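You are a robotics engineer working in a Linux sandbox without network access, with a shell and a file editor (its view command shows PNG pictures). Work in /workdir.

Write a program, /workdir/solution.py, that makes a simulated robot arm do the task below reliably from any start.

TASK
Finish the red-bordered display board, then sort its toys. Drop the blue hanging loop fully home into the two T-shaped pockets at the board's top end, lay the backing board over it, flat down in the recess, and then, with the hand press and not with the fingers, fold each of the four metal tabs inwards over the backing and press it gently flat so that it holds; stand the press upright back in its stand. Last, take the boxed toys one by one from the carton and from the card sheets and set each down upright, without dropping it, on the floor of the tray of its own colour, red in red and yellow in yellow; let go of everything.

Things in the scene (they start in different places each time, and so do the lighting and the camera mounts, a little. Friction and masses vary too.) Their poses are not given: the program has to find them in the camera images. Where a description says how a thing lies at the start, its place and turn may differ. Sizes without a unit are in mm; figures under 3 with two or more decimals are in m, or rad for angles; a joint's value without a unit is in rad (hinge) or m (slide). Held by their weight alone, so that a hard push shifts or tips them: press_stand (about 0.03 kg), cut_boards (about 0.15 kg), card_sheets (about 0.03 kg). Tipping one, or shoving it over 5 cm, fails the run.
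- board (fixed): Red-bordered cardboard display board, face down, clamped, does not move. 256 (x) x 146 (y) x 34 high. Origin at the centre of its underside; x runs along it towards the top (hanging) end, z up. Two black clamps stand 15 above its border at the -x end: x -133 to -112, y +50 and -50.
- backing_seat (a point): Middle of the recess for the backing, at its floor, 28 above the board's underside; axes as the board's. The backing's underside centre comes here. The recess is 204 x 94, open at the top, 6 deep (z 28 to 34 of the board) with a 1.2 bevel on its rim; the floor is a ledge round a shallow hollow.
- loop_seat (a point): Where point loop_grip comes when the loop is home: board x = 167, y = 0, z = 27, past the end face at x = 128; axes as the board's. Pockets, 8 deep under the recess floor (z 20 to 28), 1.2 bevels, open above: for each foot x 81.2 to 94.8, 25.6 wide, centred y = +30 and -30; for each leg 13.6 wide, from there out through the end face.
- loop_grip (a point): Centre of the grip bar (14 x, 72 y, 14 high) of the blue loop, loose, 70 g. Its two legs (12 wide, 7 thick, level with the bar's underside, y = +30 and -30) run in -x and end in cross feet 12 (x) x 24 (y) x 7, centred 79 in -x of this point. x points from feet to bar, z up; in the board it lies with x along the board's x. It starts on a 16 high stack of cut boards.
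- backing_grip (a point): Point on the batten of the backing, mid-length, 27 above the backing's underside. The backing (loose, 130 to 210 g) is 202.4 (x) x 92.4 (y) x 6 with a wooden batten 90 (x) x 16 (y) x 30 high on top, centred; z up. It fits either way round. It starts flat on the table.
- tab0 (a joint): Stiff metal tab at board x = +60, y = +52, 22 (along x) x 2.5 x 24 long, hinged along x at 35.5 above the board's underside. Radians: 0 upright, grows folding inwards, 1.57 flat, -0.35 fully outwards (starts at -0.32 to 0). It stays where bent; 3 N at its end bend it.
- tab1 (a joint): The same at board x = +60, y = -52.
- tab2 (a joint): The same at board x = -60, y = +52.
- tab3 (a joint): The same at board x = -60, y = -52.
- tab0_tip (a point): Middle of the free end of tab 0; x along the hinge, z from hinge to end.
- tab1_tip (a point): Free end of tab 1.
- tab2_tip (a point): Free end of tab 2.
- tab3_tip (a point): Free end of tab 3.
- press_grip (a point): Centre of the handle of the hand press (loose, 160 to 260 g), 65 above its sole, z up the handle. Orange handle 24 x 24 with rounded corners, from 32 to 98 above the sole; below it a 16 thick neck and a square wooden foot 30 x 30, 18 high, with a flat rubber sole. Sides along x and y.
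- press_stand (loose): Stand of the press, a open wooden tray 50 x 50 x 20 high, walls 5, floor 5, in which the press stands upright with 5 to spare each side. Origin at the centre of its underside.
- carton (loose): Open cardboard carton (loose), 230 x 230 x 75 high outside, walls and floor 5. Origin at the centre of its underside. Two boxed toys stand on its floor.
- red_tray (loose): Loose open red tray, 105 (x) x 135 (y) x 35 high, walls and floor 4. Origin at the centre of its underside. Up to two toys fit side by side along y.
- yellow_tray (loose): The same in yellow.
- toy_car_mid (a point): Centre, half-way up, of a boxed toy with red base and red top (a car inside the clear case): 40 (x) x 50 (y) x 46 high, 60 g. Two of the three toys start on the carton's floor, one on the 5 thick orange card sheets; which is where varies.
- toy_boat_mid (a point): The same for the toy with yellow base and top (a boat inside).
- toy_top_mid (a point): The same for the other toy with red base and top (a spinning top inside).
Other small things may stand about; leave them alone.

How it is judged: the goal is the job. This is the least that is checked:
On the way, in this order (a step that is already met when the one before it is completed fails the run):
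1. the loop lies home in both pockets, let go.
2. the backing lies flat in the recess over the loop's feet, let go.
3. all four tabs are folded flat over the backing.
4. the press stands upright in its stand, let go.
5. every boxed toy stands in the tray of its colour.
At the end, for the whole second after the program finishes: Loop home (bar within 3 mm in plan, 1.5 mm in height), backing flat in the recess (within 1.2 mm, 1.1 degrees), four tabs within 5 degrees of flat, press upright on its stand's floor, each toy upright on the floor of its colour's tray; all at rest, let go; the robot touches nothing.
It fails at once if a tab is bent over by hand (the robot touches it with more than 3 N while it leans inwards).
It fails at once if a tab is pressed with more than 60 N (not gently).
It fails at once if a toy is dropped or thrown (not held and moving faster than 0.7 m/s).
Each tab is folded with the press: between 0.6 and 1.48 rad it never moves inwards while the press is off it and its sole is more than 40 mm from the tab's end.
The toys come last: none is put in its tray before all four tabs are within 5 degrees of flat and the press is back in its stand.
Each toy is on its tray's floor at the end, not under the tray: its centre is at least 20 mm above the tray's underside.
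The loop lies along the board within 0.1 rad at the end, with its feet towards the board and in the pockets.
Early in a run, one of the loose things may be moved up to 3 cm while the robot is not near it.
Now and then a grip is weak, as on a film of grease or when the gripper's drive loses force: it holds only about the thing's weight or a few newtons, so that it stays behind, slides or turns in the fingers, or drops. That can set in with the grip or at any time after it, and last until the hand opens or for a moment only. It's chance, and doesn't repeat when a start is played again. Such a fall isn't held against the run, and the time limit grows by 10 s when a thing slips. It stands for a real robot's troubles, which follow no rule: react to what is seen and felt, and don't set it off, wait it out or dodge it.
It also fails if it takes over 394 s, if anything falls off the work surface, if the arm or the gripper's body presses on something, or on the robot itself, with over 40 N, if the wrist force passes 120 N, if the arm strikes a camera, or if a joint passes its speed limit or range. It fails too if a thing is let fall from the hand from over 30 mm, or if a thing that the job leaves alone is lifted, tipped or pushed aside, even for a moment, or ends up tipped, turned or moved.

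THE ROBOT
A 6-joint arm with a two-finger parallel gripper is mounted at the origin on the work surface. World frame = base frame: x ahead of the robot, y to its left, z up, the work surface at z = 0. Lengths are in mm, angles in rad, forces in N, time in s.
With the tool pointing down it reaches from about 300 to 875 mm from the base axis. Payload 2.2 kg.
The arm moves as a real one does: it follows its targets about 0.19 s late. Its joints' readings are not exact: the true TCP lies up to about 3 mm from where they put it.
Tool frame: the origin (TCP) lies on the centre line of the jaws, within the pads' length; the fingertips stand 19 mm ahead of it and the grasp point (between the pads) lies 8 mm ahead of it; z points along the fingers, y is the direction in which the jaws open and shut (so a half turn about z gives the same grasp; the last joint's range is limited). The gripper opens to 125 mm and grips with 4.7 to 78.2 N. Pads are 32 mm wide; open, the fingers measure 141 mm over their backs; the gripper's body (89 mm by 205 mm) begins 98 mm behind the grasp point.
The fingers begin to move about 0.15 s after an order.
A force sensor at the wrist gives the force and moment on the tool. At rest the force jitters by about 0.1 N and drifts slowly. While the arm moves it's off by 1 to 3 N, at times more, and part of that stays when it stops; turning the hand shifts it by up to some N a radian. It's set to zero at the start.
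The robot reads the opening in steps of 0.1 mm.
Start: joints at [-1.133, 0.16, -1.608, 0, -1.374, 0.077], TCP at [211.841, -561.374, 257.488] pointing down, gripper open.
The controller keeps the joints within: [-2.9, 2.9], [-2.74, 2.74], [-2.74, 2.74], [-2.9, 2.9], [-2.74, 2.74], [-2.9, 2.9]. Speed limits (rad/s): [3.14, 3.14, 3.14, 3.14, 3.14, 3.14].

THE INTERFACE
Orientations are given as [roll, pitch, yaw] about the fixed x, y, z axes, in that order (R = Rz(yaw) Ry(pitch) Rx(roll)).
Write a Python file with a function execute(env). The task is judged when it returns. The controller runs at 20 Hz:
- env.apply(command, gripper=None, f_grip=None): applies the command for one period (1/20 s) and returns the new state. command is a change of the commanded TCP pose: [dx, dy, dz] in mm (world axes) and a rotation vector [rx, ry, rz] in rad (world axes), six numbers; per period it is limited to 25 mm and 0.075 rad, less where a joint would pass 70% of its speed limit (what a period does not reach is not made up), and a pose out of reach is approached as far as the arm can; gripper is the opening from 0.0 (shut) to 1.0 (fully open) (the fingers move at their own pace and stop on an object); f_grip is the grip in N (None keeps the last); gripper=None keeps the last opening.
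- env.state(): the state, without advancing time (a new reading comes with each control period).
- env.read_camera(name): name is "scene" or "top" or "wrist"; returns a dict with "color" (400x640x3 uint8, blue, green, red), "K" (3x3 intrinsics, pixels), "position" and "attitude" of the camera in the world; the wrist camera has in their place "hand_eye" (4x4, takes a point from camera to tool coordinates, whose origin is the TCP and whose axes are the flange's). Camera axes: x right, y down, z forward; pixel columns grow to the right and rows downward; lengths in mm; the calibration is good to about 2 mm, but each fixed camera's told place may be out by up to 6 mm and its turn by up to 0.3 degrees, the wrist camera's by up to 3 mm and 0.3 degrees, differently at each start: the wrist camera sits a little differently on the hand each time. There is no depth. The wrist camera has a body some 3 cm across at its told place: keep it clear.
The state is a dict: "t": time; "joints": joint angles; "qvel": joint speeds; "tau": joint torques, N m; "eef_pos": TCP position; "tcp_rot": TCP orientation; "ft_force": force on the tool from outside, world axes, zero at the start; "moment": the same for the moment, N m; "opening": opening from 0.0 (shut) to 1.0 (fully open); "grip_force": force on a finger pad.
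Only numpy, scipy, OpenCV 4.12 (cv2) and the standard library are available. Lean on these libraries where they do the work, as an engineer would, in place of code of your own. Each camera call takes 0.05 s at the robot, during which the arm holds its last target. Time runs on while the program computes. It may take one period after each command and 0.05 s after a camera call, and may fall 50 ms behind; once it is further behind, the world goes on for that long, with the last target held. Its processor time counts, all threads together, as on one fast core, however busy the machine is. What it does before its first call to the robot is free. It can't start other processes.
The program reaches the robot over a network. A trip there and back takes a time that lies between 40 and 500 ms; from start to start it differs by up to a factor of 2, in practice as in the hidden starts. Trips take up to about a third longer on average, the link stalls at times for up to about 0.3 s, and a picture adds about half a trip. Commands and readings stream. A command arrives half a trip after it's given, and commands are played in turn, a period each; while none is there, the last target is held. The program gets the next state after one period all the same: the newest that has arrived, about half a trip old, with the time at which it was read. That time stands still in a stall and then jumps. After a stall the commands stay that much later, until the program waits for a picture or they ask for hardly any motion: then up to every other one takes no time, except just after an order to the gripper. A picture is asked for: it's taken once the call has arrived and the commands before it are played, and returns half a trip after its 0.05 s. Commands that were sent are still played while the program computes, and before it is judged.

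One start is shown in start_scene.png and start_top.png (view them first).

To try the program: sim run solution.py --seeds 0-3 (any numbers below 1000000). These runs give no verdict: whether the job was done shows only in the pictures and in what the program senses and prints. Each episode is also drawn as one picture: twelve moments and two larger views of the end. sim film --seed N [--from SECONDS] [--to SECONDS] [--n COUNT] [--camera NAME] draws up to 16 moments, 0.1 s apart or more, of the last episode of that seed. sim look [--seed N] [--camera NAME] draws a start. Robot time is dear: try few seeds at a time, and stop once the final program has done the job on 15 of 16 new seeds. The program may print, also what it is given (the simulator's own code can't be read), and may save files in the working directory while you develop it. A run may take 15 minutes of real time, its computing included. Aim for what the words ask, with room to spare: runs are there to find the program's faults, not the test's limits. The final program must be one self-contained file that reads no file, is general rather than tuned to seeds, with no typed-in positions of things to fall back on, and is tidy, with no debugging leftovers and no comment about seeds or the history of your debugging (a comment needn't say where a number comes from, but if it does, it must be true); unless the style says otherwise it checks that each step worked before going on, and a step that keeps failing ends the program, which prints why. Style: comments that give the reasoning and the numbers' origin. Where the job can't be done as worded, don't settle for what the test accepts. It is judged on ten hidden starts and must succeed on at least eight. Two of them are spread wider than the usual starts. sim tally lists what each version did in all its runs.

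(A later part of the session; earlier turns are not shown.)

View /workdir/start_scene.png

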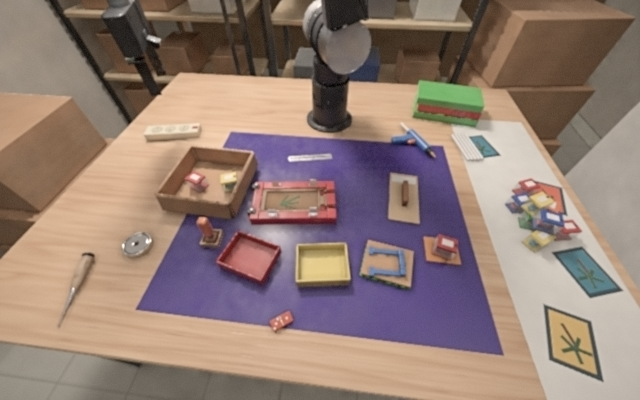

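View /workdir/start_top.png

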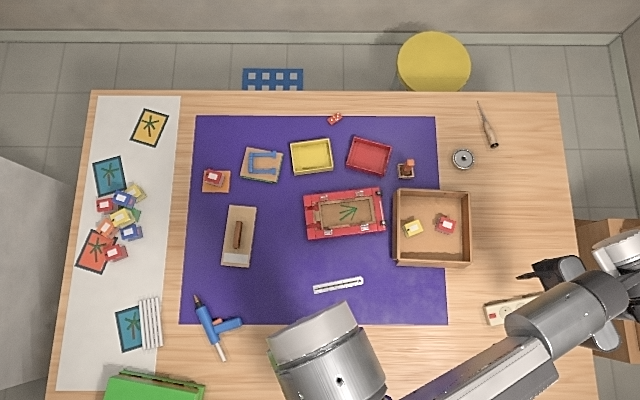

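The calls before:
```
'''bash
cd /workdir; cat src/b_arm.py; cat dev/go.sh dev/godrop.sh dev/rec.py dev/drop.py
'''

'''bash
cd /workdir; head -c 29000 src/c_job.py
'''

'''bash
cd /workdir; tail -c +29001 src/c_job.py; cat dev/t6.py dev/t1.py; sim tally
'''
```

```text


# ---------------------------------------------------------------- the arm

PERIOD = 0.05


class Setback(Exception):
    """Something did not work; the step may be tried again."""


class Dropped(Setback):
    """The thing has left the fingers."""


class Failure(Exception):
    """A step keeps failing; the program ends."""


def down(yaw):
    """Orientation of the tool pointing straight down, its x axis (the camera's side) at yaw."""
    return Rotation.from_euler("xyz", [np.pi, 0, yaw])


def azimuth(T):
    """The first joint's angle over T. The last joint's angle is this less the tool's yaw."""
    return np.arctan2(T[1, 3], T[0, 3])


class Arm:
    """Motion, touch and pictures. Keeps the commanded pose, as the controller takes only changes.

    The orientation is a yaw, never wrapped so that the last joint is not wound up, and a lean
    (a rotation vector in world axes) on top of it.
    """

    def __init__(self, env):
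        self.env = env
        self.hand_eye = calibrate_wrist(env.read_camera("wrist"))
        self.state = env.state()
        self.yaw = self.state["tcp_rot"][2]
        self.adopt_reading()
        self.width = None  # of the thing held
        self.force = 0.0   # ordered grip
        # At the start the arm hangs some mm off its target, and closes on it with the first move.
        self.move(self.position + [0, 0, 5], lean=self.lean)

    def adopt_reading(self):
        """Take the reading for the commanded pose: at rest and unloaded the two agree."""
        self.position = np.array(self.state["eef_pos"], float)
        self.lean = (Rotation.from_euler("xyz", self.state["tcp_rot"]) * down(self.yaw).inv()).as_rotvec()

    @property
    def tool(self):
        return transform(self.state["eef_pos"], Rotation.from_euler("xyz", self.state["tcp_rot"]))

    @property
    def gap(self):
        return self.state["opening"] * MAX_OPENING

    def step(self, position=None, yaw=None, lean=None, **gripper):
        before = Rotation.from_rotvec(self.lean) * down(self.yaw)
        position = self.position if position is None else np.array(position, float)
        self.yaw = self.yaw if yaw is None else yaw
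        self.lean = self.lean if lean is None else lean
        turn = (Rotation.from_rotvec(self.lean) * down(self.yaw) * before.inv()).as_rotvec()
        self.state = self.env.apply(np.r_[position - self.position, turn], **gripper)
        self.position = position
        if self.width is not None and self.gap < self.width - 5:
            self.width = None
            raise Dropped("the fingers have closed on nothing")

    def wait(self, seconds):
        for _ in range(round(seconds / PERIOD)):
            self.step()

    def move(self, position, yaw=None, lean=(0, 0, 0), speed=250.0):
        """Straight line with a smooth start and stop; returns when the last command is sent."""
        start = np.r_[self.position, self.yaw, self.lean]
        change = np.r_[position, self.yaw if yaw is None else yaw, lean] - start
        distance = norm(change[:3])
        # Peak rates are 1.5 times the mean: under the controller's 500 mm/s and 1.5 rad/s.
        seconds = max(distance / speed, (abs(change[3]) + norm(change[4:])) / 0.9, np.sqrt(distance / 150))
        for u in np.linspace(0, 1, int(seconds / PERIOD) + 2)[1:]:
            q = start + u * u * (3 - 2 * u) * change
            self.step(q[:3], q[3], q[4:])

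    def settle(self, tolerance=0.4):
        """Wait for the readings to reach the commanded pose. False if they do not in 2.5 s."""
        good = 0
        target = Rotation.from_rotvec(self.lean) * down(self.yaw)
        for _ in range(50):
            self.step()
            turn = (Rotation.from_euler("xyz", self.state["tcp_rot"]) * target.inv()).magnitude()
            near = norm(self.state["eef_pos"] - self.position) < tolerance and turn < tolerance / 150
            good = good + 1 if near else 0
            if good == 3:
                return True
        return False

    def go(self, T, speed=250.0):
        """Move to a tool pose, with the last joint within half a turn of its middle."""
        axis = np.cross([0, 0, -1], T[:3, 2])
        lean = axis / max(norm(axis), 1e-9) * np.arctan2(norm(axis), -T[2, 2])
        yaw = yaw_of(Rotation.from_rotvec(-lean).as_matrix() @ T[:3, :3])
        self.move(T[:3, 3], azimuth(T) + wrap(yaw - azimuth(T)), lean, speed)

    def rise(self, z, speed=120.0):
        if z > self.position[2]:
            self.move([*self.position[:2], z], lean=self.lean, speed=speed)

    def feel(self, target, speed, limit):
        """Creep to target, stopping when the force passes limit. Returns that force, or None.

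        The news of a touch takes up to 0.9 s to stop the arm, which gives some 6 N per mm
        (measured), so a touch costs about 5 N more for every mm/s, unless target is nearer.
        """
        self.settle(1.0)
        forces = []
        for _ in range(4):  # the sensor's zero shifts with every move, so it is taken afresh
            self.step()
            forces.append(self.state["ft_force"])
        zero, start = np.mean(forces, 0), self.position
        steps = int(norm(target - start) / speed / PERIOD) + 1
        for k in range(1, steps + 36):
            self.step(start + min(k / steps, 1) * (target - start))
            force = self.state["ft_force"] - zero
            if norm(force) > limit:
                self.move(self.state["eef_pos"], lean=self.lean)
                return force
            if norm(self.state["eef_pos"] - target) < 0.3:
                break
        return None

    def lower(self, z, speed, limit):
        return self.feel(np.r_[self.position[:2], z], speed, limit)

    def open(self, gap, wait=True):
        self.width = None
        self.step(gripper=gap / MAX_OPENING, f_grip=30.0)
        if wait:
            self.await_gap(gap)

    def await_gap(self, gap):
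        for _ in range(60):
            if abs(self.gap - gap) < 2:
                return
            self.step()
        raise Setback("the fingers are blocked")

    def close(self, width, force, slack):
        """Grip a thing of known width; from then on every step watches that it is still there."""
        self.force = force
        self.step(gripper=0.0, f_grip=force)
        for _ in range(50):
            if self.state["grip_force"] > 1 and self.gap < width + slack or self.gap < width - 5:
                break
            self.step()
        self.wait(0.5)
        if not width - 3 < self.gap < width + slack:
            raise Setback(f"the fingers closed to {self.gap:.0f} mm, not {width:.0f}")
        self.check_force()
        self.width = width

    def check_force(self):
        if self.state["grip_force"] < 0.4 * self.force:
            raise Setback(f"the grip is down to {self.state['grip_force']:.0f} N")

    def look(self):
        """Wrist picture, taken at rest."""
        if not self.settle():
            self.adopt_reading()
        shot = self.env.read_camera("wrist")
        self.state = self.env.state()
        view = View(shot, self.tool @ self.hand_eye)
        view.mask_hand(self.tool, self.gap)
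        return view

    def fixed_view(self, name):
        shot = self.env.read_camera(name)
        return View(shot, transform(shot["position"], Rotation.from_euler("xyz", shot["attitude"])))
cd /workdir; cat src/a_vision.py src/b_arm.py src/c_job.py dev/rec.py > dev/run.py
for s in "$@"; do sim run dev/run.py --seeds $s > dev/out_$s.txt 2>&1 & done; wait
cd /workdir; w=$1; shift; (cat src/a_vision.py src/b_arm.py src/c_job.py; echo "WHICH='$w'.split(',');SALT=${SALT:-0}"; cat dev/drop.py dev/rec.py) > dev/rund.py
for s in "$@"; do sim run dev/rund.py --seeds $s > dev/out_$s.txt 2>&1 & done; wait


_execute = execute
def execute(env):
    import pickle, time
    class Rec:
        def __init__(s): s.log=[]; s.pics=[]; s.c=np.zeros(3)
        def apply(s,c,gripper=None,f_grip=None):
            st=env.apply(c,gripper=gripper,f_grip=f_grip); s.c=s.c+np.array(c[:3]); s.log.append((s.c,gripper,st)); return st
        def state(s): return env.state()
        def read_camera(s,n):
            c=env.read_camera(n); s.pics.append(dict(c,name=n,state=env.state())); return c
    r=Rec()
    try: _execute(r)
    finally:
        k=int([c for c in r.pics if c['name']=='top'][0]['position'][0]*1000)
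        pickle.dump((r.log,r.pics),open(f'/workdir/dev/d/run_{k}.pkl','wb')); print('key',k)
np.set_printoptions(precision=2,suppress=True,linewidth=200)
def desc(T): return np.r_[T[:3,3],np.degrees(Rotation.from_matrix(T[:3,:3]).as_euler('xyz'))]
def log(*a): print('     ',*[round(x,2) if isinstance(x,float) else x for x in a])
import random
_init=Arm.step; _pick=Job.pick
DROP={'n':None,'done':{}}
def pick(self,thing,c):
    _pick(self,thing,c)
    if id(thing) not in DROP['done'] and thing.model.name in WHICH:
        DROP['done'][id(thing)]=1
        random.seed(int(self.board[0,3])+len(DROP['done'])+SALT)
        DROP['n']=random.randint(12,40) if thing is not self.press else random.choice([random.randint(15,45),random.randint(100,600)])
def step(self,*a,**k):
    if DROP['n'] is not None:
        DROP['n']-=1
        if self.width is None: DROP['n']=None
        elif DROP['n']==0: k=dict(gripper=(self.width+14)/125); print('   FORCED DROP',self.position)
        elif DROP['n']==-7: k=dict(gripper=0.0); DROP['n']=None
    _init(self,*a,**k)
Arm.step=step; Job.pick=pick
```

```text


# ---------------------------------------------------------------- the job

@dataclass
class Grip:
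    width: float    # of the thing between the pads
    gap: float      # of the fingers before and after
    height: float   # of the TCP above the thing's underside
    top: float      # of the thing, above its underside
    turn: float     # of the tool against the thing
    period: float   # turn that gives an equal grip
    force: float


# The loop is held across its bar, so that the pads take the legs' weight and set its turn; the
# fingertips stop 2.5 mm above what it lies on. Backing and press are held at their grip points,
# 8 mm ahead of the TCP; round the press the fingers open hardly wider than its stand, which may
# stand against the carton. A toy is held by its narrow side; where that is blocked, by the other
# side or with the fingers less open.
LOOP_GRIP = Grip(14, 34, 21.5, 14, np.pi / 2, np.pi, 50)
BACKING_GRIP = Grip(16, 38, 35, 36, 0, np.pi, 60)
PRESS_GRIP = Grip(24, 36, 73, 98, 0, np.pi / 2, 70)
TOY_GRIPS = [Grip(40, 54, 35, 46, np.pi / 2, np.pi, 30), Grip(50, 64, 35, 46, 0, np.pi, 30),
             Grip(40, 46, 35, 46, np.pi / 2, np.pi, 30), Grip(50, 56, 35, 46, 0, np.pi, 30)]

# In the board's frame.
LOOP_SEAT = pose(167, 0, 20)
BACKING_SEAT = pose(0, 0, 28)
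SPARE_PLACE = pose(88, 0, 34)  # on the backing, clear of batten and tabs: level and of known height
TABS = [(-60, -1), (60, -1), (60, 1), (-60, 1)]  # x, side
FLAT_TAB = 36.75  # top of a folded tab: the hinge's 35.5 and half of its 2.5

STAND_FLOOR, TRAY_FLOOR = 5.0, 4.0

# Heights at which a held thing's underside passes over the others.
OVER_BOARD = 72.0   # tabs 60, batten 64
OVER_CARTON = 90.0  # 75
OVER_PRESS = 117.0  # 103
TRAVEL = 145.0      # of the empty hand's TCP; the fingertips are 19 lower

ATTEMPTS = 5
SUPPORT = 0.5  # least support of a fit to believe it; true fits have 0.7 to 1
FLIP = np.diag([1.0, -1, -1, 1])  # from a level frame to a tool pointing down


@dataclass(eq=False)
class Thing:
    model: Model
    grip: Grip
    spot: Callable              # gives the next likeliest place in the fixed cameras' pictures
    fallen: list = ()           # its models when on its side
    pose: np.ndarray = None     # where it last rested
    start: np.ndarray = None    # where it first rested: a level place to put it back on
    lost_at: np.ndarray = None  # where the hand was when it lost the thing
    askew: bool = False         # it is known not to lie level
    held: np.ndarray = None     # its pose in the tool's frame

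    def __post_init__(self):
        self.pose = self.spot()


def offset(a, b):
    """How far pose b is from pose a: in plan, in height, and in tilt."""
    d = inv(a) @ b
    return norm(d[:2, 3]), d[2, 3], tilt_of(d)


def tool_yaw(T, turn, period):
    """Of the equal yaws for a tool over T, the one that turns the last joint least."""
    return azimuth(T) + wrap(yaw_of(T) + turn - azimuth(T), period)


def away_from(poses):
    """For search(): rules out the places of the given poses."""
    return lambda x, y: np.all([np.hypot(x - T[0, 3], y - T[1, 3]) > 30 for T in poses] + [np.isfinite(x)], 0)


class Job:
    def __init__(self, env):
        self.arm = Arm(env)
        self.top, self.scene = self.arm.fixed_view("top"), self.arm.fixed_view("scene")
        # Large, plain things first: each rules its own place out for those that follow.
        self.taken = []
        self.board = self.spot(BOARD, 0, 6, (140, 85))
        self.trays = {c: self.spot(model, 0, 5, (65, 80)) for c, model in TRAYS.items()}
        self.loop = Thing(LOOP, LOOP_GRIP, lambda: self.spot(DISTANT_LOOP, 16, 4, (30, 40)))
        self.backing = Thing(BACKING, BACKING_GRIP, lambda: self.spot(BACKING, 0, 5, (110, 55)))
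        self.toys = [Thing(TOYS[c], TOY_GRIPS[0], lambda c=c: self.spot(DISTANT_TOYS[c], 5, 3, (40, 45)),
                           FALLEN_TOYS[c]) for c in ("red", "red", "yellow")]
        self.press = Thing(PRESS, PRESS_GRIP, lambda: self.spot(DISTANT_PRESS, STAND_FLOOR, 3, (30, 30)))
        self.stand = None
        self.sole_mark = 0
        self.folded = set()
        self.bumps = []  # points at which the fingers have met something
        self.arm.wait(0.3)
        self.arm.adopt_reading()

    # ---- finding

    def spot(self, model, z, cell, half_size):
        """Rough pose from the fixed cameras: the best match within reach on ground not yet taken."""
        def free(x, y):
            ok = (np.hypot(x, y) > 280) & (np.hypot(x, y) < 875)
            for T, (hx, hy) in self.taken:
                u, v = (r[0] * x + r[1] * y + r[3] for r in inv(T)[:2])
                ok &= (abs(u) > hx) | (abs(v) > hy)
            return ok

        # The press is a speck from above, but the only upright orange column in both pictures.
        views, yaws = ([self.top, self.scene], [0.0]) if model is DISTANT_PRESS else ([self.top], None)
        T, score = search(views, model, (450, 0), 620, z, cell, yaws, free)
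        log(model.name, 'spot', desc(T), score)
        self.taken.append((T, half_size))
        return T

    def look_at(self, point, yaw, z=TRAVEL, ahead=45.0, aside=0.0):
        """Picture with the empty hand over point, which lies ahead of the TCP, towards the camera."""
        arm = self.arm
        arm.rise(TRAVEL)
        arm.open(MAX_OPENING, wait=False)
        arm.go(pose(*point[:2], z, yaw) @ pose(-ahead, aside) @ FLIP)
        arm.await_gap(MAX_OPENING)
        return arm.look()

    @staticmethod
    def measure(view, model, guess, radius=50.0, allowed=None, **sigmas):
        """Exact pose of a level thing. The usual radius covers a rough pose's error and a 3 cm nudge."""
        cell = 3.0 if model in (BOARD, BACKING) else 1.5
        rough, score = search([view], model, guess[:2, 3], radius, guess[2, 3], cell, allowed=allowed)
        # The press's handle is so rounded that the search says little about its turn.
        turns = np.linspace(0, np.pi / 2, 5, endpoint=False) if model is PRESS else [0.0]
        T, support = max((fit([view], model, rough @ pose(yaw=turn), **sigmas) for turn in turns),
                         key=lambda found: found[1])
        log(model.name, 'measure', desc(T), score, support)
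        if support < SUPPORT or score < model.least_score:
            raise Setback(f"the {model.name} is not where it was thought to be")
        return T

    def view_board(self, x=0.0):
        """With the board lying across the picture, its length fixes its height well."""
        view = self.look_at(carry(self.board, (x, 0, 0)), tool_yaw(self.board, np.pi / 2, np.pi), ahead=40)
        self.board = self.measure(view, BOARD, self.board, 30, sigma_z=0.3 if x else 5)
        return view

    def view_tray(self, colour):
        tray = self.trays[colour]
        view = self.look_at(tray[:2, 3], tool_yaw(tray, 0, np.pi))
        self.trays[colour] = self.measure(view, TRAYS[colour], tray)
        return view

    def twins(self, thing):
        return [toy for toy in self.toys if toy is not thing and toy.model is thing.model]

    def locate(self, thing):
        """Measure where a thing rests now, and stand it up first if it has fallen over."""
        for _ in range(3):
            if not thing.askew and (thing.lost_at is None or norm(thing.lost_at - thing.pose[:2, 3]) < 30):
                # The press is seen from straight above, where its handle is a square.
                z, ahead = {PRESS: (TRAVEL + 20, 65), BACKING: (TRAVEL, 20)}.get(thing.model, (TRAVEL, 45))
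                view = self.look_at(thing.pose[:2, 3], tool_yaw(thing.pose, thing.grip.turn, thing.grip.period),
                                    z, ahead)
                try:
                    thing.pose = self.measure(view, thing.model, thing.pose,
                                              allowed=away_from([t.pose for t in self.twins(thing)]),
                                              sigma_z=0.3 if thing is self.press else 1.5)
                    thing.lost_at = None
                    if thing.start is None:
                        thing.start = thing.pose
                    return view
                except Setback:
                    pass
            self.retrieve(thing)
            if thing in (self.loop, self.backing):  # these lie nearly flat, and are gripped as they lie
                return None
            if tilt_of(thing.pose) > 0.2:
                while tilt_of(thing.pose) > 0.2:  # three times at most: fetching and two quarter turns
                    self.tip(thing)
            else:
                x, y, z = carry(thing.pose, (0, 0, thing.grip.top)) - [0, 0, thing.grip.top]
                if thing is self.press:  # its height is rough: it stands on the board or near the table
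                    z = 34 if z > 20 else 2
                thing.pose, thing.askew = pose(x, y, z, yaw_of(thing.pose)), False
        raise Setback(f"the {thing.model.name} cannot be made out")

    def retrieve(self, thing):
        """Search for a thing that may lie at any height, on a slant or on its side."""
        centre = thing.pose[:2, 3] if thing.lost_at is None else thing.lost_at
        yaw = np.arctan2(centre[1], centre[0])
        overview = self.look_at(centre, yaw, 260, 15)
        models, cell = [thing.model, *thing.fallen], 1.5 if thing in self.toys else 3.0
        known = [t.pose for t in self.twins(thing)]

        def best(views, model, centre, radius, cell, avoid):
            # It lies on the table, on the board, or somewhere between.
            return max((search(views, model, centre, radius, z, cell, allowed=away_from(avoid)) for z in (2, 18, 34)),
                       key=lambda found: found[1])

        if thing is self.press:
            leads = [carry(search_press([overview], centre, 130)[0], (0, 0, 65))]
        else:  # the board and the trays have the toys' colours, so several matches are tried
            found = []
            for model in models:
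                avoid = list(known)
                for _ in range(3 if thing in self.toys else 1):
                    rough, score = best([overview], model, centre, 160, cell + 1, avoid)
                    avoid.append(rough)
                    found.append((score + fit([overview], model, rough, sigma_z=15)[1], rough[:3, 3]))
            leads = [point for _, point in sorted(found, key=lambda lead: -lead[0])[:2]]
        for lead in leads:
            log('lead', lead)
            # Pictures from well apart give height and slant.
            views = [self.look_at(lead, yaw, TRAVEL + 45, ahead, aside)
                     for ahead, aside in ((50, 75), (-20, 0), (50, -75))]
            fits = []
            if thing is self.press:
                T, score = search_press(views, lead[:2], 45)
                log('   press', desc(T), T[:3, 2], score)
                fits = [(score, T)] if score > 0.6 else []
            else:
                for model in models:
                    rough, score = best(views, model, lead, 45, cell, known)
                    if score > model.least_score:
                        T, support = fit_askew(views, model, rough)
                        log('   fit', models.index(model), desc(T), score, support)
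                        if support > SUPPORT and T[2, 3] > -6:  # nothing lies below the table
                            fits.append((support + score, T @ model.body))
            if fits:
                thing.pose = max(fits, key=lambda found: found[0])[1]
                thing.lost_at, thing.askew = None, tilt_of(thing.pose) > 0.03
                return
        if thing.start is None:  # never seen from near by: the fixed cameras showed something else
            thing.pose = thing.spot()
        raise Setback(f"the {thing.model.name} cannot be found")

    # ---- handling

    def crowding(self, thing, tool, gap):
        """How many points on top of the known things the open fingers would come down on."""
        boxes = [(self.board, rectangle(128 - d, 73 - d), 34) for d in (0, 10, 20, 30)]
        boxes += [(self.board, rectangle(45, 6), 64)]
        boxes += [(self.board, rectangle(10, 8, -122, y), 49) for y in (-50, 50)]
        boxes += [(self.board, rectangle(11, 5, x, 56 * side), 60) for x, side in TABS if (x, side) not in self.folded]
        boxes += [(tray, rectangle(50.5, 65.5), 35) for tray in self.trays.values()]
        boxes += [(toy.pose, rectangle(20, 25), 46) for toy in self.toys if toy is not thing]
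        if thing is not self.press:
            boxes.append((self.press.pose, rectangle(14, 14), 98))
        points = [carry(T, walls(corners, z, z, margin=0)[:, [0, 1, 5]]) for T, corners, z in boxes]
        x, y, z = carry(inv(tool), np.vstack(points + self.bumps * 20)).T
        return np.sum((abs(x) < PAD_HALF_WIDTH + 2) & (z < FINGERTIP + 1)
                      & (abs(y) > gap / 2 - 2) & (abs(y) < gap / 2 + FINGER_THICKNESS + 2))

    def grasp(self, thing, tool, width, gap):
        """Close on a thing with the tool at the given pose, feeling the way from above the carton."""
        arm = self.arm
        top = max(carry(thing.pose, (0, 0, thing.grip.top))[2], 75) + 8
        before = lifted(tool, max(top + FINGERTIP - tool[2, 3], 45))
        arm.open(gap, wait=False)
        arm.go(lifted(before, max(TRAVEL - before[2, 3], 0)))
        arm.await_gap(gap)
        arm.go(before)
        if arm.feel(tool[:3, 3], 20, 10) is not None:
            if arm.position[2] - tool[2, 3] > 5:
                self.bumps += [carry(arm.tool, [(0, s * (gap / 2 + 4), FINGERTIP - 2) for s in (-1, 1)])]
                raise Setback(f"the fingers met something on the way to the {thing.model.name}")
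            arm.rise(arm.position[2] + 1.5)  # they touched the ground beside it, deep enough for a grip
        self.bumps = []
        # A thing that lies askew is wider until it is lifted and the pads square it up.
        arm.close(width, thing.grip.force, slack=8)
        thing.held = inv(pose(*(arm.position - tool[:3, 3])) @ tool) @ thing.pose

    def pick(self, thing, clearance):
        """Grip a thing where it was last measured and lift its underside to clearance."""
        def tool_for(grip):
            turn = tool_yaw(thing.pose, grip.turn, grip.period) - yaw_of(thing.pose)
            return thing.pose @ pose(z=grip.height, yaw=turn) @ FLIP

        arm = self.arm
        if thing in self.toys:
            thing.grip = min(TOY_GRIPS, key=lambda grip: self.crowding(thing, tool_for(grip), grip.gap))
        if thing is self.press:  # it is square, so its x may as well be the tool's
            thing.pose = lifted(tool_for(thing.grip) @ FLIP, -thing.grip.height)
        self.grasp(thing, tool_for(thing.grip), thing.grip.width, thing.grip.gap)
        if thing is self.press:
            self.sole_mark = next(iter(sole_lines(arm.look(), arm.tool @ thing.held)), None)
        arm.rise(max(clearance, thing.pose[2, 3] + 40) + thing.grip.height)
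        self.check_hold(thing, arm.look())
        arm.check_force()

    def check_hold(self, thing, view):
        """Measure how the thing sits in the fingers; it is a setback if it has slid or turned much."""
        expected = self.arm.tool @ thing.held
        if thing is self.press:
            log('sole', sole_lines(view, expected), self.sole_mark)
            # In deep shadow the line does not show; the touch on each tab is then the only check.
            firm = self.sole_mark is None or any(abs(sole_lines(view, expected) - self.sole_mark) <= 2)
        else:
            T, support = fit([view], thing.model, expected, sigma_z=4, sigma_tilt=0.02, sigma_xy=3)
            plan, height, tilt = offset(expected, T)
            log(thing.model.name, 'hold', desc(inv(expected) @ T), support)
            firm = support > 0.4 and plan < 6 and abs(height) < 6 and tilt < 0.08
            if firm and thing not in self.toys:  # a lid is too small to improve on the grasp
                thing.held = inv(self.arm.tool) @ T
        if not firm:
            raise Setback(f"the {thing.model.name} has moved in the fingers")

    def bring(self, thing, T, speed=250.0):
        """Move the held thing to pose T."""
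        self.arm.go(T @ inv(thing.held), speed)

    def nearest_way_round(self, thing, T):
        """T, turned by the thing's symmetry so that the last joint has least to turn."""
        period = np.pi if thing is self.backing else thing.model.period
        error = yaw_of(T @ inv(thing.held)) - azimuth(T)
        return T @ pose(yaw=wrap(error, period) - error)

    def set_down(self, thing, T, speed, force):
        """Lower the thing until it bears or is 3 mm past T. Returns how far above T it stopped."""
        z = (T @ inv(thing.held))[2, 3]
        f = self.arm.lower(z - 3, speed, force)
        log(thing.model.name, 'set down', self.arm.position[2] - z, f)
        return self.arm.position[2] - z

    def release(self, thing, T, gap=None):
        thing.pose, thing.held, thing.askew = T, None, False
        self.arm.open(gap or thing.grip.gap)

    def tip(self, thing):
        """Take a toy or the press that leans or lies to the spare place, turning it towards upright.

        Among other things only a hand that points straight down has room, and it can turn the thing
        by 55 degrees at most, else its body would come too low. So one that lies flat is first just
        fetched. On the spare place the hand then grips it leaning by 35 degrees and sets it down
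        leaning 55 the other way, the pads' corners reaching 25 mm below the TCP either time.
        """
        arm, T, place = self.arm, thing.pose, self.board @ SPARE_PLACE
        size = np.array([28, 28, 98.0] if thing is self.press else [40, 50, 46.0])
        fetched = not thing.askew
        if thing is self.press:  # it has no preferred side: take its y to be level
            T = pose(*T[:3, 3], np.arctan2(T[1, 2], T[0, 2])) @ pitch(tilt_of(T))
            ways = [(1, height, 24, 42) for height in (65, 85, 45)]
        else:
            axes = [k for k in range(2 if fetched else 3) if abs(T[2, k]) < 0.2 + abs(T[2, :3]).min()]
            ways = [(k, 28 if fetched else 23, size[k], size[k] + room) for room in (16, 8) for k in axes]

        def plan(k, height, width, gap):
            """Poses for jaws that close along the thing's axis k, at the given height up it."""
            jaws = T[:3, k] * [1, 1, 0]
            centre = pose(*carry(T, (0, 0, height)), np.arctan2(jaws[1], jaws[0]) - np.pi / 2)
            squared = Rotation.align_vectors([jaws], [T[:3, k]])[0] * Rotation.from_matrix(T[:3, :3])
            local = inv(centre) @ transform(centre[:3, 3], squared) @ pose(z=-height)
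            x, _, z = local[:3, 0 if k == 2 else 2]
            angle = np.arctan2(x, z)  # by which it has tipped about the jaws' axis
            if fetched:
                angle = np.clip(angle, -np.pi / 2, np.pi / 2)
                tool = lifted(centre, place[2, 3] + 27 - centre[2, 3]) @ pitch(np.sign(angle) * np.radians(35))
            else:
                angle = angle if abs(angle) < np.radians(55) and k != 2 else wrap(angle, np.pi / 2)
                tool = lifted(centre, 10)
            return tool @ FLIP, centre @ local, pitch(-angle) @ local, width, gap

        tool, thing.pose, turned, width, gap = min((plan(*way) for way in ways),
                                                   key=lambda p: self.crowding(thing, p[0], p[4]))
        # If it is to lie on its side, its top points away from the batten, and its base clears it.
        if abs(turned[2, 2]) < 0.5:
            turned = pose(yaw=-np.arctan2(turned[1, 2], turned[0, 2])) @ turned
        middle, half = carry(turned, (0, 0, size[2] / 2)), abs(turned[:3, :3]) @ size / 2
        target = place @ pose(max(half[0] - 35, 0), 0, half[2]) @ pose(*-middle) @ turned

        def winding(tool):
            return max(abs(wrap(yaw_of(P) - azimuth(P))) for P in (tool, target @ inv(thing.pose) @ tool))

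        thing.askew = True
        self.grasp(thing, min((tool, tool @ pose(yaw=np.pi)), key=winding), width, gap)
        arm.rise(OVER_PRESS + 70, 80)
        self.bring(thing, lifted(target, OVER_PRESS - place[2, 3]), 150)
        self.bring(thing, lifted(target, 35), 80)
        self.set_down(thing, lifted(target, -8), 12, 5)
        self.release(thing, target, gap)
        arm.go(arm.tool @ pose(z=-60), 80)
        arm.rise(TRAVEL + 30)

    def empty_hand(self, thing):
        """After a setback: put the thing on a level place if it is still held, and get clear."""
        arm = self.arm
        try:
            if arm.width is not None:
                places = [thing.pose if thing.start is None else thing.start]
                if thing is self.press:
                    places.append(self.board @ SPARE_PLACE)
                place = min(places, key=lambda T: norm(T[:2, 3] - arm.position[:2]))
                place = self.nearest_way_round(thing, place)
                sag = min(thing.grip.height, 45)  # the most it can have slid and still be held
                if norm(place[:2, 3] - arm.position[:2]) > 15:
                    arm.rise(OVER_PRESS + sag + thing.grip.height)
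                self.bring(thing, lifted(place, (arm.tool @ thing.held)[2, 3] - place[2, 3]), 150)
                self.bring(thing, lifted(place, sag), 80)
                self.set_down(thing, lifted(place, -3), 10, 5)
                thing.pose, thing.held, thing.askew = place, None, False
        except Dropped:
            pass
        if thing.held is not None:
            thing.lost_at, thing.held = arm.tool[:2, 3], None
        arm.open(max(thing.grip.gap, min(arm.gap + 12, MAX_OPENING)), wait=False)
        arm.wait(1.0)
        arm.rise(TRAVEL)

    def attempt(self, name, thing, step):
        """Run a step until it works. Every step starts by looking, so it can start from any setback."""
        for _ in range(ATTEMPTS):
            try:
                step()
                print(f"{self.arm.state['t']:.0f} s: {name}: done")
                return
            except Setback as setback:
                reason = setback
                print(f"{self.arm.state['t']:.0f} s: {name}: {reason}")
            if thing is not None:
                self.empty_hand(thing)
        raise Failure(f"{name} failed {ATTEMPTS} times; the last time, {reason}")

    # ---- loop and backing

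    def is_home(self, thing, seat):
        """Thing and board are measured in one picture.

        Caught on a rim, the loop would be 8 mm high or slant by 0.1 rad, the backing 6 mm or 0.03 rad.
        """
        view = self.view_board(70 if thing is self.loop else 0)
        expected = self.board @ seat
        T, support = fit([view], thing.model, expected, sigma_z=6, sigma_tilt=0.03)
        plan, height, tilt = offset(expected, T)
        log(thing.model.name, 'seated', desc(inv(expected) @ T), support)
        return support > SUPPORT and plan < 2.5 and height < 3 and tilt < (0.05 if thing is self.loop else 0.025)

    def seat(self, thing, seat, above, shift):
        """Put loop or backing in its seat in the board.

        The play is 0.8 mm, less than the arm's and the camera's errors. So the held thing and the
        board are measured in one picture, from `above` the seat, which cancels both. The `shift`
        along the board is the one that shows the board's end as a clean edge.
        """
        arm = self.arm
        self.locate(thing)
        if offset(self.board @ seat, thing.pose)[0] < 6 and self.is_home(thing, seat):
            return
        self.pick(thing, OVER_BOARD)
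        seat = inv(self.board) @ self.nearest_way_round(thing, self.board @ seat)
        if thing is self.backing:
            shift *= np.sign((seat @ inv(thing.held))[0, 0])  # towards the camera's end
        self.bring(thing, self.board @ pose(shift, 0, OVER_BOARD - seat[2, 3]) @ seat)
        self.bring(thing, self.board @ pose(shift, 0, above) @ seat)
        view = arm.look()
        self.check_hold(thing, view)
        if thing is self.backing:
            view.mask(arm.tool @ thing.held, ((-102, 102), (-47, 47), (0, 6)))
        board, support = fit([view], BOARD, self.board, sigma_z=0.3, sigma_xy=3)
        log('board in hand', desc(inv(self.board) @ board), support)
        if support < SUPPORT:
            raise Setback("the board cannot be made out")
        target = board @ seat
        self.bring(thing, lifted(target, above))
        self.bring(thing, lifted(target, 10 if thing is self.backing else 16), 60)
        # The arm gives way enough for the bevels to guide the thing in under 14 N. If it stops on
        # them, it mostly drops home once let go; if not, it is gripped again where it lies.
        height = self.set_down(thing, target, 6, 14)
        self.release(thing, lifted(target, max(height, 0)))
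        if not self.is_home(thing, seat):
            thing.askew = True
            raise Setback(f"the {thing.model.name} is not home")

    # ---- tabs

    def fold_tab(self, x, side):
        """Sweep the press's foot inwards over the tab, then press it flat with the sole."""
        arm, press = self.arm, self.press
        # The jaws close along the board's y, so that the push bears on a pad and not on friction.
        turn = tool_yaw(self.board, 0, np.pi) - yaw_of(self.board)

        def tool(y, z):
            return self.board @ pose(x, side * y, z, turn) @ inv(press.held)

        # At y = 83 the foot is 6 clear of a tab that leans fully outwards. With the sole at 47 the
        # foot's edge bends the tab to about 1.1 rad, and the tab's end then passes under it; that
        # takes some 8 N. At y = 35 the sole covers the tab's end and is off its hinge.
        arm.go(lifted(tool(83, 0), arm.position[2] - tool(83, 0)[2, 3]))
        self.check_hold(press, arm.look())
        arm.check_force()
        arm.go(tool(83, 47), 80)
        if arm.feel(tool(35, 47)[:3, 3], 13, 18) is not None:
            raise Setback("the press met something other than a tab")
        flat = tool(35, FLAT_TAB)[2, 3]
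        force = arm.lower(flat - 5, 5, 10)
        log('tab', x, side, arm.position[2] - flat, force)
        # A tab gives way at 3 N, so 10 N at the height of a flat tab means that it lies on the
        # backing. The force peaks at about twice that before the arm stops.
        if force is None or arm.position[2] - flat > 3.5:
            raise Setback("the tab did not come to lie flat")
        self.folded.add((x, side))
        arm.rise(tool(35, OVER_BOARD)[2, 3])

    def find_stand(self, view, guess):
        """The carton or the press may hide the stand in part; then the guess is the best there is."""
        try:
            self.stand = self.measure(view, STAND, guess, 15, sigma_z=0.5)
        except Setback:
            self.stand = guess

    def return_press(self):
        arm, press = self.arm, self.press
        arm.rise(OVER_CARTON + press.grip.height)
        above = lifted(self.nearest_way_round(press, self.stand), OVER_CARTON)
        self.bring(press, above @ pose(-35))  # from here the stand shows beside the foot
        view = arm.look()
        self.check_hold(press, view)
        self.find_stand(view, self.stand)
        seat = lifted(self.nearest_way_round(press, self.stand), STAND_FLOOR)
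        press.start = seat
        self.bring(press, lifted(seat, OVER_CARTON - STAND_FLOOR))
        self.bring(press, lifted(seat, 25), 80)
        if self.set_down(press, seat, 10, 5) > 10:
            raise Setback("the press is caught on its stand's rim")
        self.release(press, seat)

    def press_is_home(self):
        """The foot has 5 mm to spare each way, and on the rim it would be 15 mm higher."""
        plan, height, _ = offset(self.stand, self.press.pose)
        return plan < 8 and height < STAND_FLOOR + 8

    def fold_tabs(self):
        press = self.press
        view = self.locate(press)
        if self.stand is None:
            self.find_stand(view, lifted(press.pose, -STAND_FLOOR))
        if len(self.folded) < len(TABS) or not self.press_is_home():
            self.pick(press, OVER_CARTON)
            for tab in TABS:
                if tab not in self.folded:
                    self.fold_tab(*tab)
            self.return_press()
            self.find_stand(self.locate(press), self.stand)
            if not self.press_is_home():
                raise Setback("the press does not stand in its stand")
        view = self.view_board()
        for x, side in TABS:  # a folded tab hides the backing under it
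            under = [(x + dx, side * y, FLAT_TAB) for dx in (-7, 0, 7) for y in (31, 35, 39, 43)]
            log('tab look', view.share("tan", carry(self.board, under)))
            if view.share("tan", carry(self.board, under)) > 0.6:
                self.folded.discard((x, side))
        if len(self.folded) < len(TABS):
            raise Setback("a tab does not cover the backing")

    # ---- toys

    def in_tray(self, toy):
```

```text
    """The toy's pose in its tray's frame if it stands on the tray's floor, else None."""
        T = inv(self.trays[toy.model.paint]) @ toy.pose
        return T if abs(T[0, 3]) < 32 and abs(T[1, 3]) < 47 and T[2, 3] < TRAY_FLOOR + 8 else None

    def place_for(self, toy):
        """Where in its tray a toy goes: alone in the middle, else 9 mm from the wall and the other."""
        twin = next(iter(self.twins(toy)), None)
        other = None if twin is None else self.in_tray(twin)
        y = 0.0 if twin is None else 29.5 if other is None else -np.sign(other[1, 3]) * 29.5
        # The jaws lie across the tray, where there is room to open them.
        return self.trays[toy.model.paint] @ pose(0, y, TRAY_FLOOR, np.pi / 2 - toy.grip.turn)

    def is_sorted(self, toy):
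        """Does it stand in its tray, and leave room if its twin is still to come?"""
        T = self.in_tray(toy)
        if T is None:
            return False
        waiting = any(self.in_tray(twin) is None for twin in self.twins(toy))
        return not waiting or abs(T[1, 3]) - 25 * abs(T[1, 1]) - 20 * abs(T[1, 0]) > -2

    def sort_toy(self, toy):
        colour = toy.model.paint
        if toy.lost_at is not None and norm(toy.lost_at - toy.pose[:2, 3]) > 30:
            # It fell on the way, and may have struck the press or moved the trays.
            if norm(toy.lost_at - self.press.pose[:2, 3]) < 90:
                self.attempt("press", self.press, self.fold_tabs)
            for other, tray in self.trays.items():
                if norm(toy.lost_at - tray[:2, 3]) < 130:
                    self.view_tray(other)
        self.locate(toy)
        if self.is_sorted(toy):
            return
        way = np.linspace(toy.pose[:2, 3], self.place_for(toy)[:2, 3], 50)
        clearance = OVER_PRESS if norm(way - self.press.pose[:2, 3], axis=1).min() < 70 else OVER_CARTON
        self.pick(toy, clearance)
        place = self.nearest_way_round(toy, self.place_for(toy))
        self.bring(toy, lifted(place, clearance - TRAY_FLOOR))
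        self.bring(toy, lifted(place, 50), 120)
        # A toy that has slid in the fingers bears early, but one on the rim stops 31 mm high.
        if self.set_down(toy, place, 15, 5) > 25:
            raise Setback("the toy is caught on something")
        self.release(toy, place)
        toy.pose = self.measure(self.view_tray(colour), toy.model, place, 20, sigma_z=3)
        if not self.is_sorted(toy):
            raise Setback("the toy does not stand where it should")

    def run(self):
        self.attempt("finding the board", None, self.view_board)
        self.attempt("loop", self.loop, lambda: self.seat(self.loop, LOOP_SEAT, 20, -18))
        self.attempt("backing", self.backing, lambda: self.seat(self.backing, BACKING_SEAT, 38, 8))
        self.attempt("tabs", self.press, self.fold_tabs)
        for colour in self.trays:
            self.attempt(f"finding the {colour} tray", None, lambda: self.view_tray(colour))
        for toy in self.toys:
            self.attempt(toy.model.name, toy, lambda: self.sort_toy(toy))


def execute(env):
    try:
        Job(env).run()
    except Failure as failure:
        print(f"Giving up: {failure}.")
__name__='x'
exec(open('dev/t1.py').read())
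ims=[]
for i in range(24):
    d=pickle.load(open(f'dev/d/s{i}.pkl','rb'))
    top,sc=[View(d[n],transform(d[n]['position'],Rotation.from_euler('xyz',d[n]['attitude']))) for n in('top','scene')]
    im=cv2.resize(d['top']['color'],None,fx=1.5,fy=1.5);t=time.process_time();o=[];taken=[]
    def allowed(x,y):
        r=np.hypot(x,y);ok=(r>280)&(r<875)
        for T,hx,hy in taken:
            I=inv(T);ok&=(abs(I[0,0]*x+I[0,1]*y+I[0,3])>hx)|(abs(I[1,0]*x+I[1,1]*y+I[1,3])>hy)
        return ok
    for m,z,h,cell in[(BOARD,0,(140,85),6),(TRAYS['red'],0,(65,80),5),(TRAYS['yellow'],0,(65,80),5),(DISTANT_LOOP,16,(50,60),4),(DISTANT_LOOP,16,(1,1),4),(BACKING,0,(110,55),5),(BACKING,0,(1,1),5),(DISTANT_TOYS['red'],5,(40,45),3),(DISTANT_TOYS['red'],5,(40,45),3),(DISTANT_TOYS['yellow'],5,(40,45),3),(DISTANT_TOYS['red'],5,(40,45),3),(DISTANT_TOYS['yellow'],5,(40,45),3),(DISTANT_PRESS,5,(40,40),3),(DISTANT_PRESS,5,(40,40),3)]:
        T,s=search([top,sc] if m is DISTANT_PRESS else [top],m,(450,0),620,z,cell,[0] if m is DISTANT_PRESS else None,allowed);taken.append((T,*h));o.append(s)
        draw(im,top,m,T,(0,255,0) if len(o) not in(5,10,11,13) else (255,255,0),1.5)
    print(i,np.round(np.hypot(*(taken[12][0][:2,3]-pickle.load(open("dev/d/press.pkl","rb"))[i]))),np.array(o),round(time.process_time()-t,1));ims.append(im[100:480,100:766])
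for j in(0,1): cv2.imwrite(f'dev/m{j}.png',np.vstack([np.hstack(ims[12*j+i:12*j+i+3]) for i in (0,3,6,9)]))
import pickle,time
exec(open('src/a_vision.py').read())
np.set_printoptions(precision=2,suppress=True,linewidth=200)
def wview(c,he=None):
    s=c['state'];tool=transform(s['eef_pos'],Rotation.from_euler('xyz',s['tcp_rot']))
    v=View(c,tool@(c['hand_eye'] if he is None else he)); v.mask_hand(tool,s['opening']*125); return v
def draw(im,v,m,T,col=(0,255,0),f=1):
    w=m.walls; out=np.c_[w[:,3],-w[:,2]]; eye=carry(inv(T),v.camera[:3,3]); fa=((eye[:2]-w[:,:2])*out).sum(1)>0
    for u in v.project(carry(T,m.outline(eye)[0])): cv2.circle(im,tuple(((u+.5)*f-.5).round().astype(int)),0 if f==1 else 1,col,-1)
def desc(T): return np.r_[T[:3,3],np.degrees(Rotation.from_matrix(T[:3,:3]).as_euler('xyz'))]
if __name__=='__main__':
  l,p=pickle.load(open('dev/d/p2.pkl','rb'))
  ims=[]
  for i,m,c,z in [(4,BOARD,(517,-32),0),(5,BOARD,(517,-32),0),(6,BOARD,(517,-32),0),(7,BOARD,(517,-32),0),(8,BOARD,(517,-32),0),(9,LOOP,(675,258),16),(10,LOOP,(675,258),16),(11,BACKING,(365,273),0),(1,PRESS,(640,-312),5),(2,PRESS,(640,-312),5),(1,STAND,(640,-312),0),(2,STAND,(640,-312),0),(2,TRAYS['yellow'],(672,-150),0),(3,TRAYS['red'],(705,42),0),(10,TOYS['red'],(615,372),5),(0,TOYS['red'],(490,-390),5),(0,TOYS['yellow'],(440,-290),5)]:
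    v=wview(p[i]);t=time.process_time()
    T,s=search([v],m,c,45,z,cell=1.5);t1=time.process_time()
    T2,q=fit(v,m,T,sigma_tilt=.02 if m is BOARD else .003)
    print(i,m.name,desc(T),round(s,2),desc(T2),round(q,2),round(t1-t,2),round(time.process_time()-t1,2))
    im=p[i]['color'].copy();im[v.clear==0]//=2;draw(im,v,m,T2);ims.append(im)
  cv2.imwrite('dev/m.png',np.vstack([np.hstack([ims[j] for j in r]) for r in ((0,2,4),(5,7,8),(9,11,16))]))
version 1, dev/p0.py: 1 runs, on seeds 0; peak wrist force 2 N, highest fall 0 mm, largest shift of a thing to be left alone 0 mm
version 2, dev/p1.py: 24 runs, on seeds 0-23; peak wrist force 0 N, highest fall 0 mm, largest shift of a thing to be left alone 0 mm
version 3, dev/p2.py: 1 runs, on seeds 0; peak wrist force 2 N, highest fall 0 mm, largest shift of a thing to be left alone 0 mm
version 4, dev/p3.py: 20 runs, on seeds 0-19; peak wrist force 0 N, highest fall 0 mm, largest shift of a thing to be left alone 0 mm
version 5, dev/run.py: 1 runs, on seeds 0; peak wrist force 19 N, highest fall 1 mm, largest shift of a thing to be left alone 0 mm
version 6, dev/run.py: 3 runs, on seeds 3-5; peak wrist force 13 N, highest fall 0 mm, largest shift of a thing to be left alone 0 mm
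version 7, dev/run.py: 1 runs, on seeds 1; peak wrist force 18 N, highest fall 0 mm, largest shift of a thing to be left alone 0 mm
version 8, dev/run.py: 2 runs, on seeds 1-2; peak wrist force 43 N, highest fall 24 mm, largest shift of a thing to be left alone 25 mm
version 9, dev/run.py: 1 runs, on seeds 5; peak wrist force 26 N, highest fall 10 mm, largest shift of a thing to be left alone 0 mm
version 10, dev/run.py: 3 runs, on seeds 1,3,21; peak wrist force 22 N, highest fall 43 mm, largest shift of a thing to be left alone 0 mm
version 11, dev/rund.py: 1 runs, on seeds 21; peak wrist force 21 N, highest fall 35 mm, largest shift of a thing to be left alone 0 mm
version 12, dev/rund.py: 3 runs, on seeds 4,6,13; peak wrist force 81 N, highest fall 76 mm, largest shift of a thing to be left alone 28 mm
The program as it stands hasn't run.
```

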